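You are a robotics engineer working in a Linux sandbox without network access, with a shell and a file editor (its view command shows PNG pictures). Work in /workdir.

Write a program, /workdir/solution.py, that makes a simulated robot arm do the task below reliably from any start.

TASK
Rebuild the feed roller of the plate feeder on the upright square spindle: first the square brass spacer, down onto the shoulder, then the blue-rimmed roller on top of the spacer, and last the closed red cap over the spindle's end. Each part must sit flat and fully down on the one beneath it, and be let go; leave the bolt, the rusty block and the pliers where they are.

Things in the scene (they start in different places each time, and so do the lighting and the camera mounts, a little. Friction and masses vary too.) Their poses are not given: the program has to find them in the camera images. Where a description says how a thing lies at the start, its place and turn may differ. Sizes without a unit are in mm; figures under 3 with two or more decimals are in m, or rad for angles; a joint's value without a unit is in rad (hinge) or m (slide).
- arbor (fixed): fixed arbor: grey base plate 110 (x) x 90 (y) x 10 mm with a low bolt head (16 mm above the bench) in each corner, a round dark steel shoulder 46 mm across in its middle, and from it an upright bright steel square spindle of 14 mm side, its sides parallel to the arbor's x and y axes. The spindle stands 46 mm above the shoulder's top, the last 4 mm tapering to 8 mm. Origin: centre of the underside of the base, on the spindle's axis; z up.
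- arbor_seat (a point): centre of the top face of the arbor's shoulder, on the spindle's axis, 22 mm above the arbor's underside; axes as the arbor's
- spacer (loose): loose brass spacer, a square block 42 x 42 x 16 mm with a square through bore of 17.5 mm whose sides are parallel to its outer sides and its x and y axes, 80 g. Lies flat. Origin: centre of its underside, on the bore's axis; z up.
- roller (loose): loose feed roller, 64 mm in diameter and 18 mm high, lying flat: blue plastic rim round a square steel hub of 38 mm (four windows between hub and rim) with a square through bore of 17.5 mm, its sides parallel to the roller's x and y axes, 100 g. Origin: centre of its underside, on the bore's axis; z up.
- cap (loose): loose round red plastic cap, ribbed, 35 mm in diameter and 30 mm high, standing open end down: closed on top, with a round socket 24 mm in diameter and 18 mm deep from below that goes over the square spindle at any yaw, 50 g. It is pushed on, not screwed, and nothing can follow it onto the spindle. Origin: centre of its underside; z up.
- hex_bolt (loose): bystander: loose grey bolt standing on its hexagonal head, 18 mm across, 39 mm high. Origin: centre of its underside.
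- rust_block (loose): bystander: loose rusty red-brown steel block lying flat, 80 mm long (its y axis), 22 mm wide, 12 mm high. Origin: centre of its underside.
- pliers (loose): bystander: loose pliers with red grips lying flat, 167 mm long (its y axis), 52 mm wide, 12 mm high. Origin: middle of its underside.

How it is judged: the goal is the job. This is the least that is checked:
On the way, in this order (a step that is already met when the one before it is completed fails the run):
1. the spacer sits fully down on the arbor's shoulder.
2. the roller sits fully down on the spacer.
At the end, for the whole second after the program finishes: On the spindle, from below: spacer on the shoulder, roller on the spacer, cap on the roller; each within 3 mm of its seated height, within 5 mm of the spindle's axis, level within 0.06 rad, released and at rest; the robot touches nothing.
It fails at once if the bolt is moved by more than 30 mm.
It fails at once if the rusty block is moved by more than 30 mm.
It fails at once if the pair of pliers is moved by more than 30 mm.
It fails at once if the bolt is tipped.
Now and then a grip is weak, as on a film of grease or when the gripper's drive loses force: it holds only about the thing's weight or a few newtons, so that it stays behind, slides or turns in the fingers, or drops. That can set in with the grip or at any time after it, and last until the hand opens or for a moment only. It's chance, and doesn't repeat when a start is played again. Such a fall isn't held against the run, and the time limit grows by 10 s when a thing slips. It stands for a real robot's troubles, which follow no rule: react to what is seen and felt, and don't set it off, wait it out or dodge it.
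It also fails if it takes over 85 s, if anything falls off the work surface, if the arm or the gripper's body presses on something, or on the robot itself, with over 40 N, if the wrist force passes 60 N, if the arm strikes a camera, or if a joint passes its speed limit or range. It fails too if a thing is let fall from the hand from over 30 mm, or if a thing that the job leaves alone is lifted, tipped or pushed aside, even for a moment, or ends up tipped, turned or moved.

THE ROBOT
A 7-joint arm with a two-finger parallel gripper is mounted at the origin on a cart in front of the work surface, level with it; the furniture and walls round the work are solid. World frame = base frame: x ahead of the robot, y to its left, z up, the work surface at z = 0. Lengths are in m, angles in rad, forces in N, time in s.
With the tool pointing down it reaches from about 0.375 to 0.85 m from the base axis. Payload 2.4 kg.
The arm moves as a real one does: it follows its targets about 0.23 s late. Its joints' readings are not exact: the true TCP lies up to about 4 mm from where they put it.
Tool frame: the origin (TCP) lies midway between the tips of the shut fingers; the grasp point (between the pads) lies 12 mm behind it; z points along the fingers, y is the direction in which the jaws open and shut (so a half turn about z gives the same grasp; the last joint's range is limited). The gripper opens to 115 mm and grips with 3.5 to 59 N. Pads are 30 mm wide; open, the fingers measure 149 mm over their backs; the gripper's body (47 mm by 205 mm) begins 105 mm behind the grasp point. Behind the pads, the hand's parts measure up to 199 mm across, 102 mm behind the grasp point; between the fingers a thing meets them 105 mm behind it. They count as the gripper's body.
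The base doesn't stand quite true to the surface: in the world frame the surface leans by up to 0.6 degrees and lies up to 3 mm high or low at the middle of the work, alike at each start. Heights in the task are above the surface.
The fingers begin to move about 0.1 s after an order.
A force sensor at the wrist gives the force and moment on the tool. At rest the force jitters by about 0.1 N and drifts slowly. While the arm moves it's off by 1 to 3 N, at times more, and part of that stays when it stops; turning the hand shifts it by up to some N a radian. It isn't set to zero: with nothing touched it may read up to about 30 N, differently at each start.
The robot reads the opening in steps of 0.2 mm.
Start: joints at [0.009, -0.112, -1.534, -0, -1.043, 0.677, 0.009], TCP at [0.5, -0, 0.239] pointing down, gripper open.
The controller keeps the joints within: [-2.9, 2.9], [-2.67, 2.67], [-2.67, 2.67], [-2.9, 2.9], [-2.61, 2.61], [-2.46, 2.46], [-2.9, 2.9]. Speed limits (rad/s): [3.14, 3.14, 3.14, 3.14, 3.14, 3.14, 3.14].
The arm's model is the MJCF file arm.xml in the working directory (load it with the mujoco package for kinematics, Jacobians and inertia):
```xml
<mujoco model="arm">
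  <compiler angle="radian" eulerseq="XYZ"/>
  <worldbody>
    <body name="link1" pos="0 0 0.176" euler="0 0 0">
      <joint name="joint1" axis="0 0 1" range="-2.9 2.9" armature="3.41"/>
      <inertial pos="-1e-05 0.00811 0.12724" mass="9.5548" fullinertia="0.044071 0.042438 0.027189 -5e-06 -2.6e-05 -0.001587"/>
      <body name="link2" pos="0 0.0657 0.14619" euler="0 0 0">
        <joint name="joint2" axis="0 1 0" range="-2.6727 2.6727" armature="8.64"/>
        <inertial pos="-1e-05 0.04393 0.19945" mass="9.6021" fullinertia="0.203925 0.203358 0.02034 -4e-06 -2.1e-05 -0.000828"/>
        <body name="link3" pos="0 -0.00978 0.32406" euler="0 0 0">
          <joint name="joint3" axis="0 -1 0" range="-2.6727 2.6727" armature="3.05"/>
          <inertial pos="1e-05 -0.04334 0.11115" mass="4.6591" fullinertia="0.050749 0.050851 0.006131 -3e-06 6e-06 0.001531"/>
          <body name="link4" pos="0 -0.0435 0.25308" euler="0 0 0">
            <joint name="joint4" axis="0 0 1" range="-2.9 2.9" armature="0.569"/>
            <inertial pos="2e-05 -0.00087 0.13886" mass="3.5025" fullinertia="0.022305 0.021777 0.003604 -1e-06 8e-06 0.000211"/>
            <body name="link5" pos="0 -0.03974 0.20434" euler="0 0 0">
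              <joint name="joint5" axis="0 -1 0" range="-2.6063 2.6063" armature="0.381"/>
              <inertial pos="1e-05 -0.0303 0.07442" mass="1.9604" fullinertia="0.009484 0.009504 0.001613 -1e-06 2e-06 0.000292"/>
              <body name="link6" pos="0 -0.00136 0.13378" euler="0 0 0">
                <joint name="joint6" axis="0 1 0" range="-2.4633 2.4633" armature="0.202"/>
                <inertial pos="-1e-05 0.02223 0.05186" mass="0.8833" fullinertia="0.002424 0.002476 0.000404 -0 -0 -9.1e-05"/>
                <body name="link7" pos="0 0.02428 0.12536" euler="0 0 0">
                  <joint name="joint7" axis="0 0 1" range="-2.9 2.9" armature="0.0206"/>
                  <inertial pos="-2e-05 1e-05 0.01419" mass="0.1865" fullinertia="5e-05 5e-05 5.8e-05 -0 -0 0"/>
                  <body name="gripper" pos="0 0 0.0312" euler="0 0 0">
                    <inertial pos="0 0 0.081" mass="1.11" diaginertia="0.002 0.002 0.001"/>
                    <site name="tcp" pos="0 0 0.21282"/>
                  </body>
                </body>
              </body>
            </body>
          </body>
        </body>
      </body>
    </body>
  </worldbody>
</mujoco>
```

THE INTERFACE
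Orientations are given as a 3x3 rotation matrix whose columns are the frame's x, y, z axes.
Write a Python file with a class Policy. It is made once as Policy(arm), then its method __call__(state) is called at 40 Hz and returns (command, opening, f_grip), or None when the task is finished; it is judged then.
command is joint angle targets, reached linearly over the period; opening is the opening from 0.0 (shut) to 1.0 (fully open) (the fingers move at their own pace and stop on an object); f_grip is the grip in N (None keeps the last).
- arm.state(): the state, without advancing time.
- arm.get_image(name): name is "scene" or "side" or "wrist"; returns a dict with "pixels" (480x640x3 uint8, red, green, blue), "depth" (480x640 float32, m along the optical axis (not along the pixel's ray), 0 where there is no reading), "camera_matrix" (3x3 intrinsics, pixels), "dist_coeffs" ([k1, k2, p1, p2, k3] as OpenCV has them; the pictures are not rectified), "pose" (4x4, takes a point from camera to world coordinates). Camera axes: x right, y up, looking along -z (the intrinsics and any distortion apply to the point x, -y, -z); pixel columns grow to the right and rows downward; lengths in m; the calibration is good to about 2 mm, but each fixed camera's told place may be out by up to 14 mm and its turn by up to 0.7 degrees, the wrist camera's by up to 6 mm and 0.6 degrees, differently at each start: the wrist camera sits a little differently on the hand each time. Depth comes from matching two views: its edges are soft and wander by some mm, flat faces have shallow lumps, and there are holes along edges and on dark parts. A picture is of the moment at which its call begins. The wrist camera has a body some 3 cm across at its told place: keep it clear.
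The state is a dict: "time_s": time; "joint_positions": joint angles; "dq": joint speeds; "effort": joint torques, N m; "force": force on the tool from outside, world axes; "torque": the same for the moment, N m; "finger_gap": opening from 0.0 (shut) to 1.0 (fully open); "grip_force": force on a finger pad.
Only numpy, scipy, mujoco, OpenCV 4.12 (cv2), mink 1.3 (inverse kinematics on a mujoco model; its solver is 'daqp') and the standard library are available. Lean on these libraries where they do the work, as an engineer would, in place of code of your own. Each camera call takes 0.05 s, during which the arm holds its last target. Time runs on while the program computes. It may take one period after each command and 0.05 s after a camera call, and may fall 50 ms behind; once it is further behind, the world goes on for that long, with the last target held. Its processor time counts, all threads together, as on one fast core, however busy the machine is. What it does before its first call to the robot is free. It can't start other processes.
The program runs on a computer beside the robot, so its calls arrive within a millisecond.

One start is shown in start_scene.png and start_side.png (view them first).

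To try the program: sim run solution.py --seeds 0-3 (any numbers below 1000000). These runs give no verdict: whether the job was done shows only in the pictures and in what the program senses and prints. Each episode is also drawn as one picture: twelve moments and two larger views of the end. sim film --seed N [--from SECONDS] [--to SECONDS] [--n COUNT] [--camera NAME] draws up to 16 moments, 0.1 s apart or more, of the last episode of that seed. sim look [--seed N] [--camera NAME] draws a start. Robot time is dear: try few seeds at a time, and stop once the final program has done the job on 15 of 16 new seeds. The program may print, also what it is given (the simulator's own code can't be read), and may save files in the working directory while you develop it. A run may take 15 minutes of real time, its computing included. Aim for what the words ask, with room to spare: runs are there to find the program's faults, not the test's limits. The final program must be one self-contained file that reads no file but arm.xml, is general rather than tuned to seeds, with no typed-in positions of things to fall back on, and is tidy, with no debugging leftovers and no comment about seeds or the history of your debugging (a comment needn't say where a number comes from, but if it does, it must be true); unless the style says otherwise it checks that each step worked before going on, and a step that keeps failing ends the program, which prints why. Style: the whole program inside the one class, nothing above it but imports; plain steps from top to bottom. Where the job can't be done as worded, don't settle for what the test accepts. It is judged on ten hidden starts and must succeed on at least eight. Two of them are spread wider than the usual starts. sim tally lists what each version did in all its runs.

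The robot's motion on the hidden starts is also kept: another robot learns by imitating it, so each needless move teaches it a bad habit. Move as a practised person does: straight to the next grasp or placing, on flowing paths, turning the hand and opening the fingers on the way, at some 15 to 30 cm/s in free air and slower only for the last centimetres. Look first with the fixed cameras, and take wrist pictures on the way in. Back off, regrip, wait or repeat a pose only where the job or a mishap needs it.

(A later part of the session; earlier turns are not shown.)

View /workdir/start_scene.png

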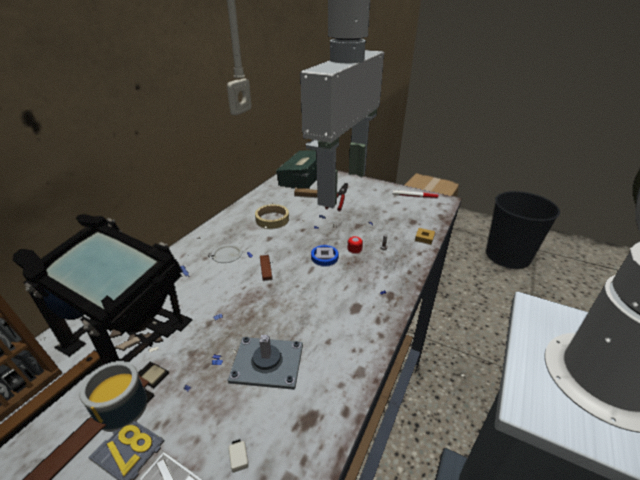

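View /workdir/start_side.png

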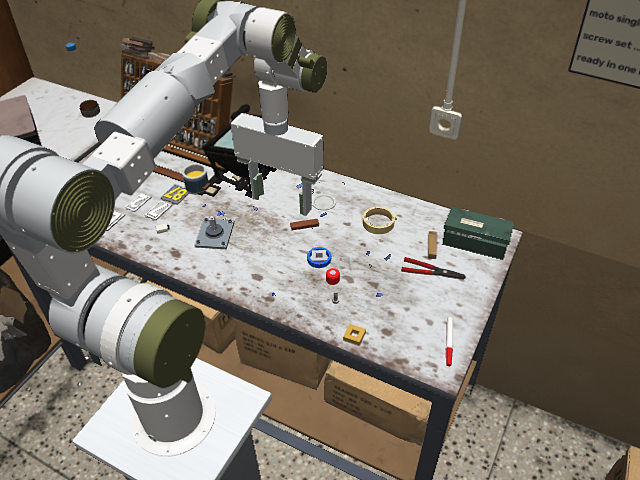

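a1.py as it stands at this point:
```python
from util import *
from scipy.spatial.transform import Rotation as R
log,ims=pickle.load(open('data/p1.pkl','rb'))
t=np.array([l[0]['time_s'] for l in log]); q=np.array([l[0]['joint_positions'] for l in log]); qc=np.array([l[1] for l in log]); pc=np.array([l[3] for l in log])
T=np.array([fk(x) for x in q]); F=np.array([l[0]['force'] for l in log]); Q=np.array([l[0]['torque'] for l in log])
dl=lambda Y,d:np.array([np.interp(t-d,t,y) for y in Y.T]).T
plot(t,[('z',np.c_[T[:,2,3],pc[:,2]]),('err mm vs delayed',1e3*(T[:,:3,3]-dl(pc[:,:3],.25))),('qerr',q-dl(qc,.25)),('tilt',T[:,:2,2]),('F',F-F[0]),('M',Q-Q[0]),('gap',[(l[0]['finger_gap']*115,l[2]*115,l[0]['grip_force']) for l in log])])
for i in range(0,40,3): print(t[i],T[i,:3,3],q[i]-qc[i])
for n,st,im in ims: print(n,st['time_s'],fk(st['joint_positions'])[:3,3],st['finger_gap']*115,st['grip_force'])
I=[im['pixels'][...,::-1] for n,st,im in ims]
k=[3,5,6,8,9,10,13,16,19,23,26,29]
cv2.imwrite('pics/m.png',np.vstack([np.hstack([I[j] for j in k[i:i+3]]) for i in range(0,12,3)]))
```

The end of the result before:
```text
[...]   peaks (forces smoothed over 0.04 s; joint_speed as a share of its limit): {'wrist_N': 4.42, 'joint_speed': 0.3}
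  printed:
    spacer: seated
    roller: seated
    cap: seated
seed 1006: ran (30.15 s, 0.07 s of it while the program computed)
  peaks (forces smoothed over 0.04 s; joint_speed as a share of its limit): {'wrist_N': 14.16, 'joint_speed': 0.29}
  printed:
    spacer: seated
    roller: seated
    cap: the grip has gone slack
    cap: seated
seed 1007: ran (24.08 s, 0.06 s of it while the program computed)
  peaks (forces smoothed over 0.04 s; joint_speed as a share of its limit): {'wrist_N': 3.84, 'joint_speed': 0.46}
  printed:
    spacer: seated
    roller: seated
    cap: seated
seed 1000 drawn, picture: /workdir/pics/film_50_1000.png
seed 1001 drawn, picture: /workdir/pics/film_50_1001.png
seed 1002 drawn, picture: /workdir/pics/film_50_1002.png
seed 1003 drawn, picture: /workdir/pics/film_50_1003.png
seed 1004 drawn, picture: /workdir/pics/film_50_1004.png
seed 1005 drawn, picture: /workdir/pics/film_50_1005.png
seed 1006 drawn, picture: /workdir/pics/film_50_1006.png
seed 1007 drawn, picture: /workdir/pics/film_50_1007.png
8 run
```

```bash
cd /workdir; cat > ends.py <<'E'
import cv2,numpy as np,sys,glob
T=[]
for s in range(int(sys.argv[1]),int(sys.argv[2])+1):
    I=cv2.imread(sorted(glob.glob(f'pics/film_*_{s}.png'))[-1]); c=lambda a:cv2.resize(a[65:195,95:225],(325,325),interpolation=cv2.INTER_CUBIC)
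    t=np.hstack([c(I[:225,:300]),c(I[450:675,900:]),cv2.resize(I[790:1030,150:390],(325,325))]); T.append(cv2.putText(t,str(s),(5,20),0,.7,(0,255,255),2))
cv2.imwrite('pics/m.png',np.vstack([np.hstack(T[i:i+2]) for i in range(0,len(T),2)]))
E
python ends.py 1000 1007; cp $(sim film --seed 1006 --from 18 --to 25.5 --n 16 --camera wrist | awk '{print $2}') pics/m2.png
```

View /workdir/pics/m.png

View /workdir/pics/m2.png

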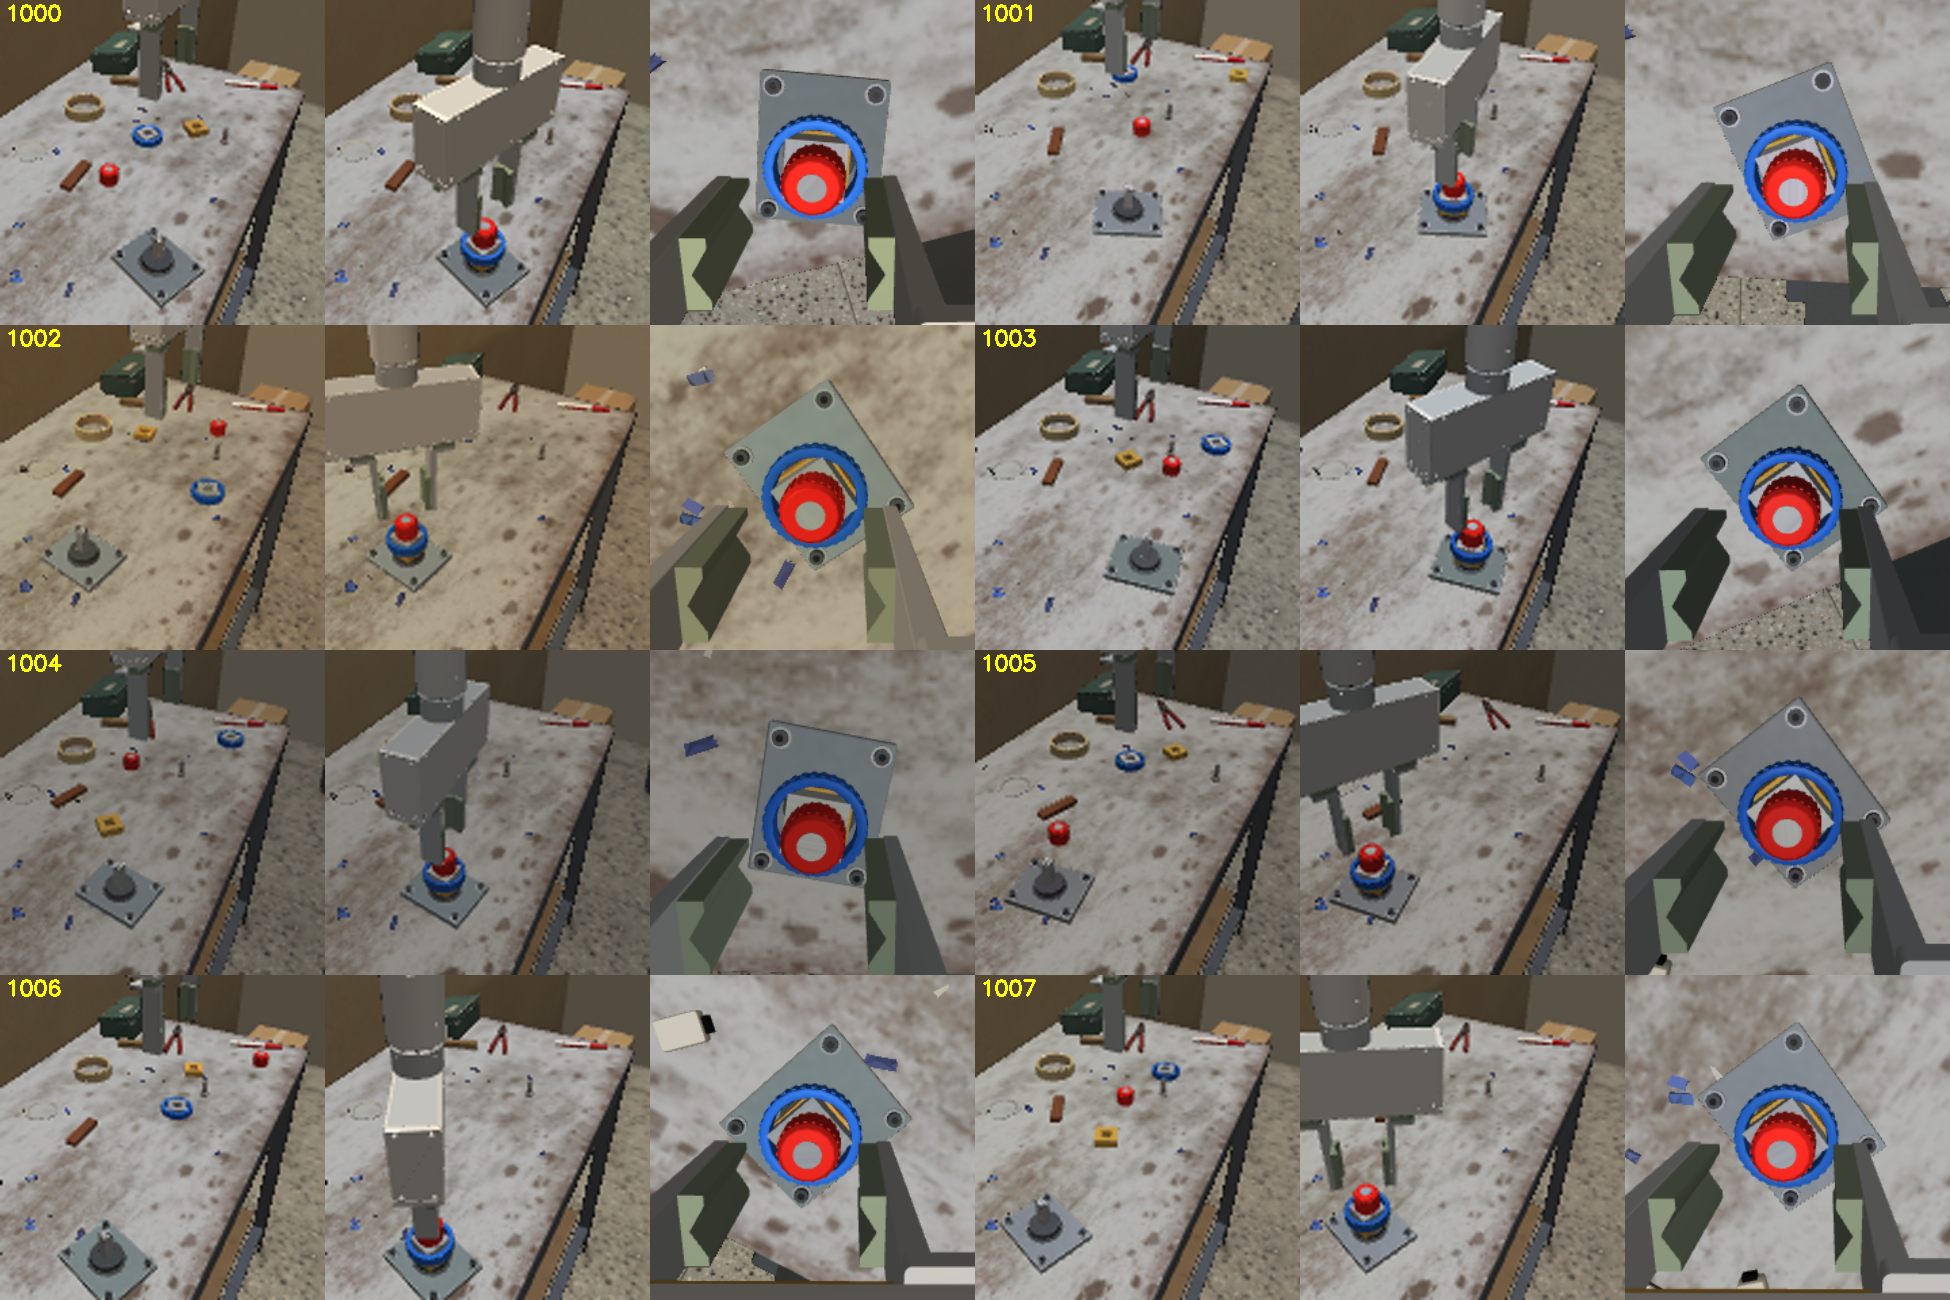

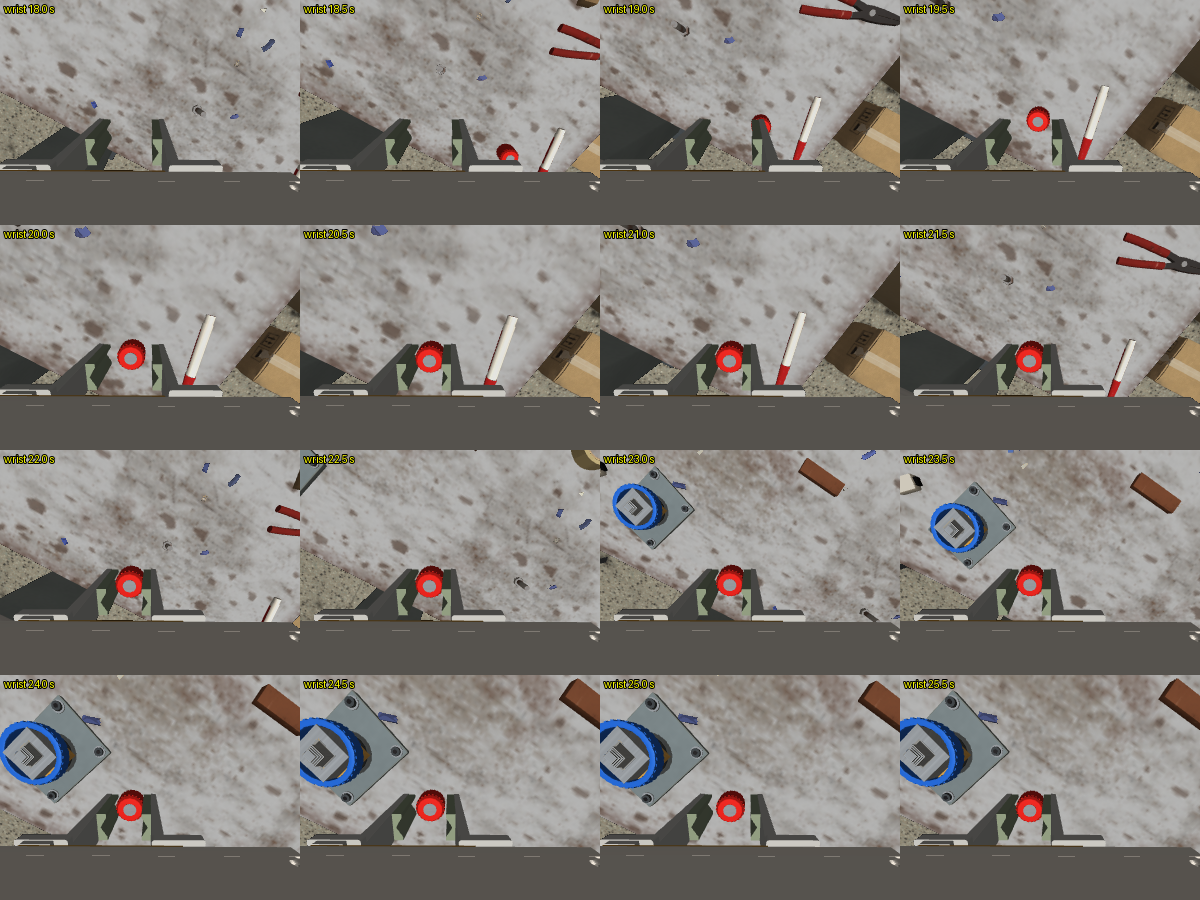

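```bash
cd /workdir; sim run solution.py --seeds 1008-1015 | grep -v drawn; python ends.py 1008 1015; python - <<'E'
import cv2,numpy as np,glob,subprocess
T=[]
for s in range(1000,1016):
    f=subprocess.run(f'sim look --seed {s} --camera side',shell=True,capture_output=True,text=True).stdout.split()[-1]
    A=cv2.resize(cv2.imread(f),(600,450),interpolation=cv2.INTER_AREA); B=cv2.imread(sorted(glob.glob(f'pics/film_*_{s}.png'))[-1])[675:,600:]
    t=cv2.resize(np.hstack([x[160:350,230:470] for x in (B,cv2.convertScaleAbs(cv2.absdiff(cv2.blur(A,(2,2)),cv2.blur(B,(2,2))),alpha=3))]),None,fx=1,fy=1); T.append(cv2.putText(t,str(s),(5,185),0,.6,(0,255,255),2))
cv2.imwrite('pics/m2.png',np.vstack([np.hstack(T[i:i+4]) for i in range(0,16,4)]))
E
md5sum solution.py; sim tally | tail -30
```

View /workdir/pics/m.png

View /workdir/pics/m2.png

```text
seed 1008: ran (23.68 s, 0.06 s of it while the program computed)
  peaks (forces smoothed over 0.04 s; joint_speed as a share of its limit): {'wrist_N': 4.41, 'joint_speed': 0.17}
  printed:
    spacer: seated
    roller: seated
    cap: seated
seed 1009: ran (25.45 s, 0.05 s of it while the program computed)
  peaks (forces smoothed over 0.04 s; joint_speed as a share of its limit): {'wrist_N': 4.35, 'joint_speed': 0.18}
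  printed:
    spacer: seated
    roller: seated
    cap: seated
seed 1010: ran (23.97 s, 0.07 s of it while the program computed)
  peaks (forces smoothed over 0.04 s; joint_speed as a share of its limit): {'wrist_N': 4.17, 'joint_speed': 0.42}
  printed:
    spacer: seated
    roller: seated
    cap: seated
seed 1011: ran (24.73 s, 0.06 s of it while the program computed)
  peaks (forces smoothed over 0.04 s; joint_speed as a share of its limit): {'wrist_N': 3.91, 'joint_speed': 0.33}
  printed:
    spacer: seated
    roller: seated
    cap: seated
seed 1012: ran (25.95 s, 0.05 s of it while the program computed)
  peaks (forces smoothed over 0.04 s; joint_speed as a share of its limit): {'wrist_N': 17.51, 'joint_speed': 0.25}
  printed:
    spacer: the grip has gone slack
    spacer: seated
    roller: seated
    cap: seated
seed 1013: ran (23.37 s, 0.05 s of it while the program computed)
  peaks (forces smoothed over 0.04 s; joint_speed as a share of its limit): {'wrist_N': 3.92, 'joint_speed': 0.21}
  printed:
    spacer: seated
    roller: seated
    cap: seated
seed 1014: ran (25.79 s, 0.07 s of it while the program computed)
  peaks (forces smoothed over 0.04 s; joint_speed as a share of its limit): {'wrist_N': 4.02, 'joint_speed': 0.28}
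  printed:
    spacer: seated
    roller: seated
    cap: seated
seed 1015: ran (24.94 s, 0.07 s of it while the program computed)
  peaks (forces smoothed over 0.04 s; joint_speed as a share of its limit): {'wrist_N': 4.47, 'joint_speed': 0.37}
  printed:
    spacer: seated
    roller: seated
    cap: seated
8 run
dd8d2b8020e88e10bbfd487bd97abfb5  solution.py
version 1, probe0.py: 4 runs, on seeds 0-3; peak wrist force 1 N, highest fall 0 mm, largest shift of a thing to be left alone 0 mm
version 2, probe1.py: 1 runs, on seeds 0; peak wrist force 20 N, highest fall 16 mm, largest shift of a thing to be left alone 4 mm
version 3, probe0.py: 16 runs, on seeds 4-19; peak wrist force 1 N, highest fall 0 mm, largest shift of a thing to be left alone 0 mm
version 4, probe2.py: 2 runs, on seeds 4,6; peak wrist force 8 N, highest fall 0 mm, largest shift of a thing to be left alone 0 mm
version 5, dev.py: 2 runs, on seeds 0-1; peak wrist force 6 N, highest fall 0 mm, largest shift of a thing to be left alone 0 mm
version 6, dev.py: 6 runs, on seeds 2-7; peak wrist force 4 N, highest fall 0 mm, largest shift of a thing to be left alone 0 mm
version 7, dev.py: 3 runs, on seeds 3-4,6; peak wrist force 30 N, highest fall 65 mm, largest shift of a thing to be left alone 0 mm
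version 8, dev.py: 2 runs, on seeds 3-4; peak wrist force 9 N, highest fall 72 mm, largest shift of a thing to be left alone 0 mm
version 9, dev.py: 3 runs, on seeds 8-10; peak wrist force 15 N, highest fall 17 mm, largest shift of a thing to be left alone 0 mm
version 10, dev.py: 3 runs, on seeds 9-11; peak wrist force 8 N, highest fall 40 mm, largest shift of a thing to be left alone 0 mm
version 11, solution.py as it stands: 16 runs, on seeds 1000-1015; peak wrist force 18 N, highest fall 0 mm, largest shift of a thing to be left alone 0 mm
```

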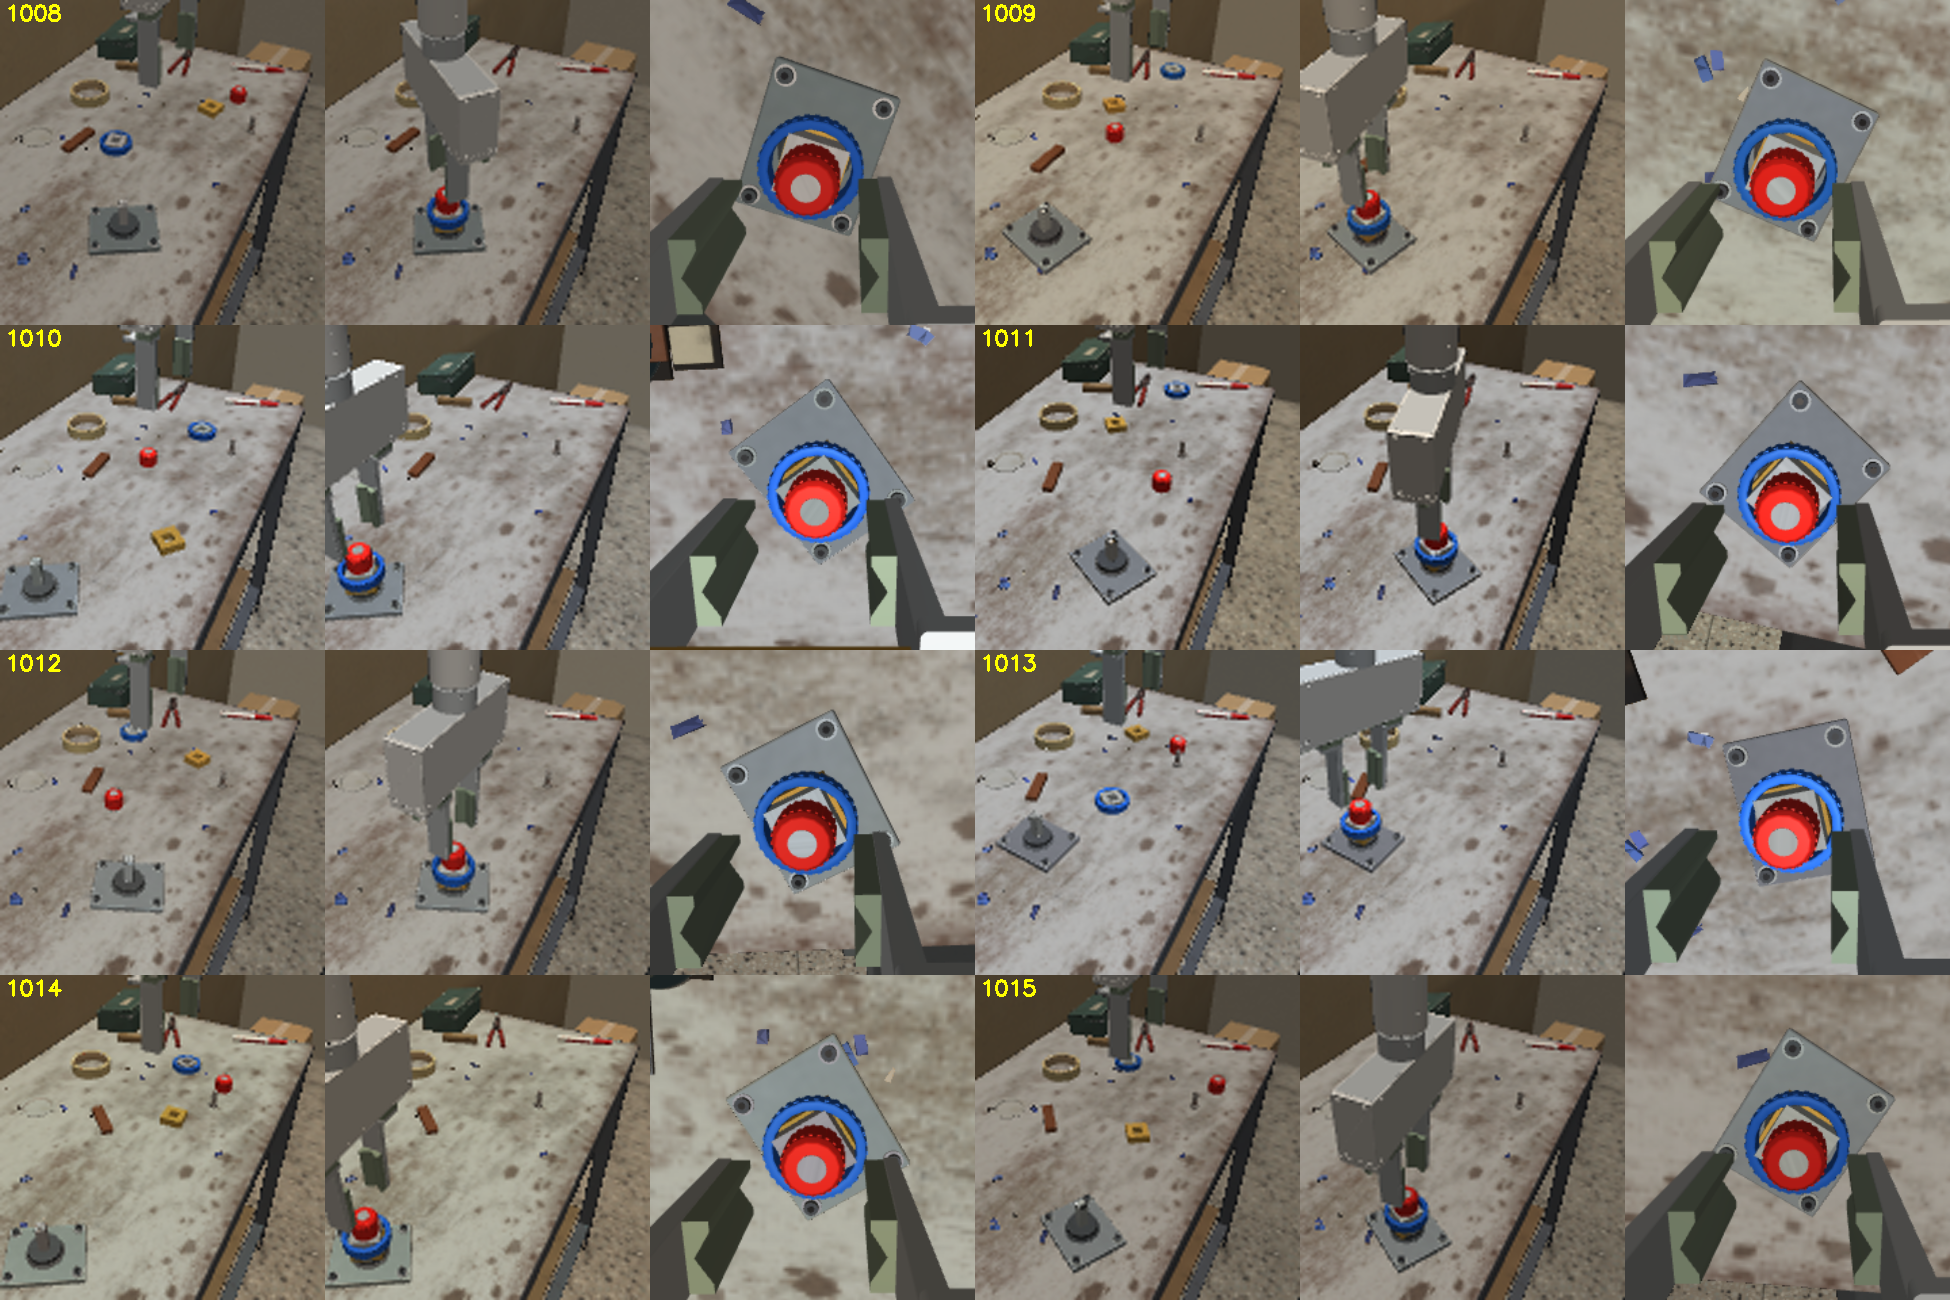

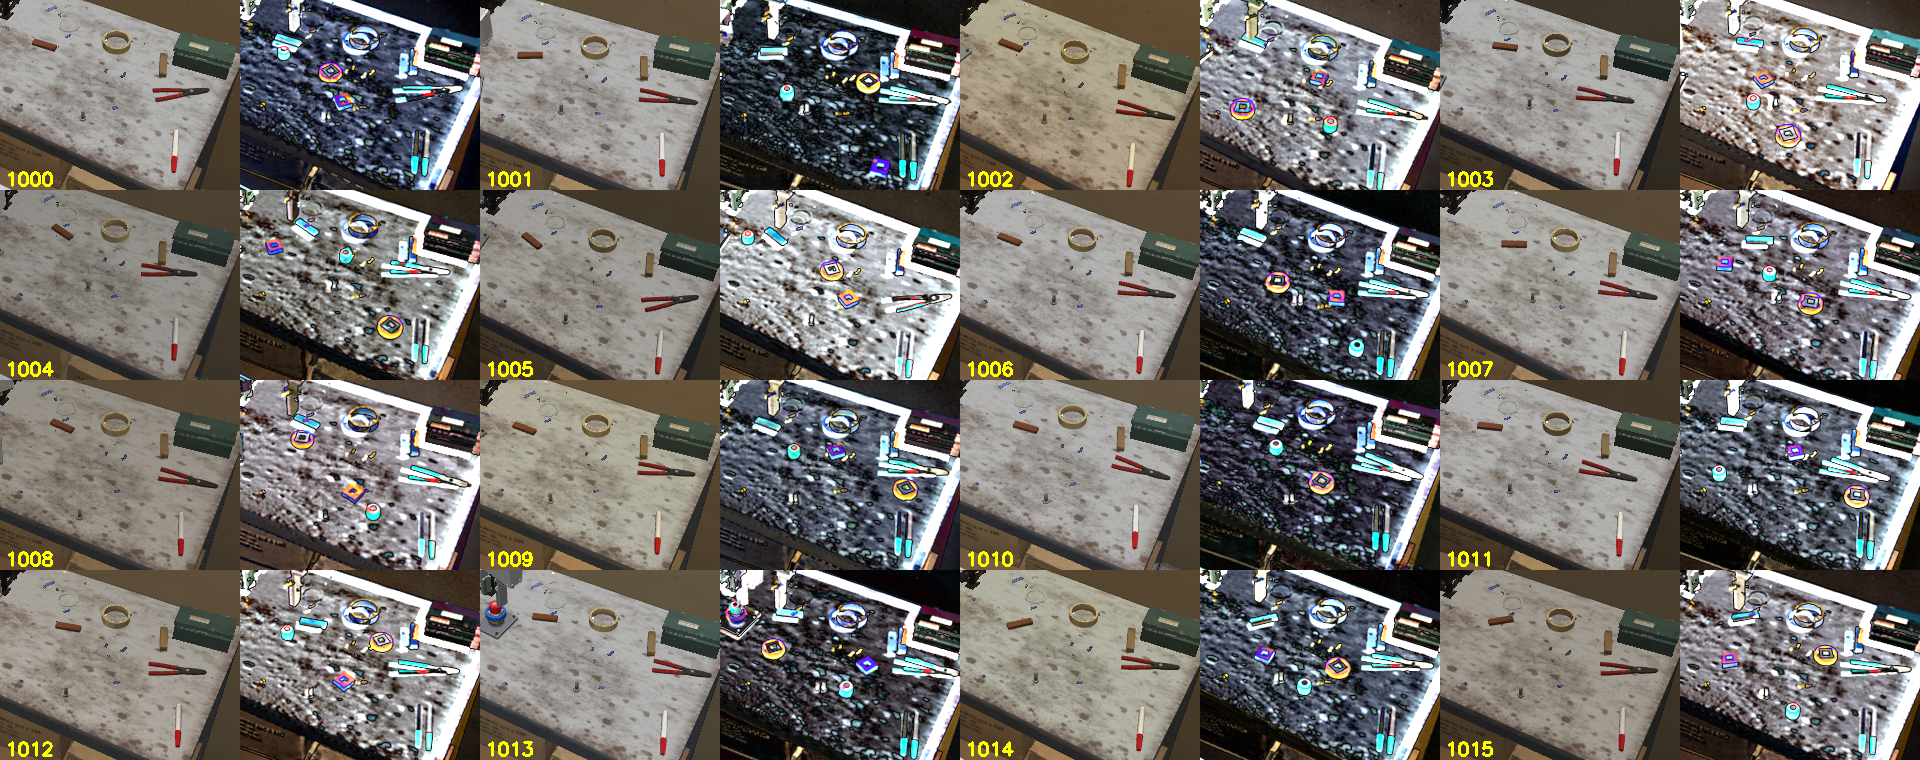

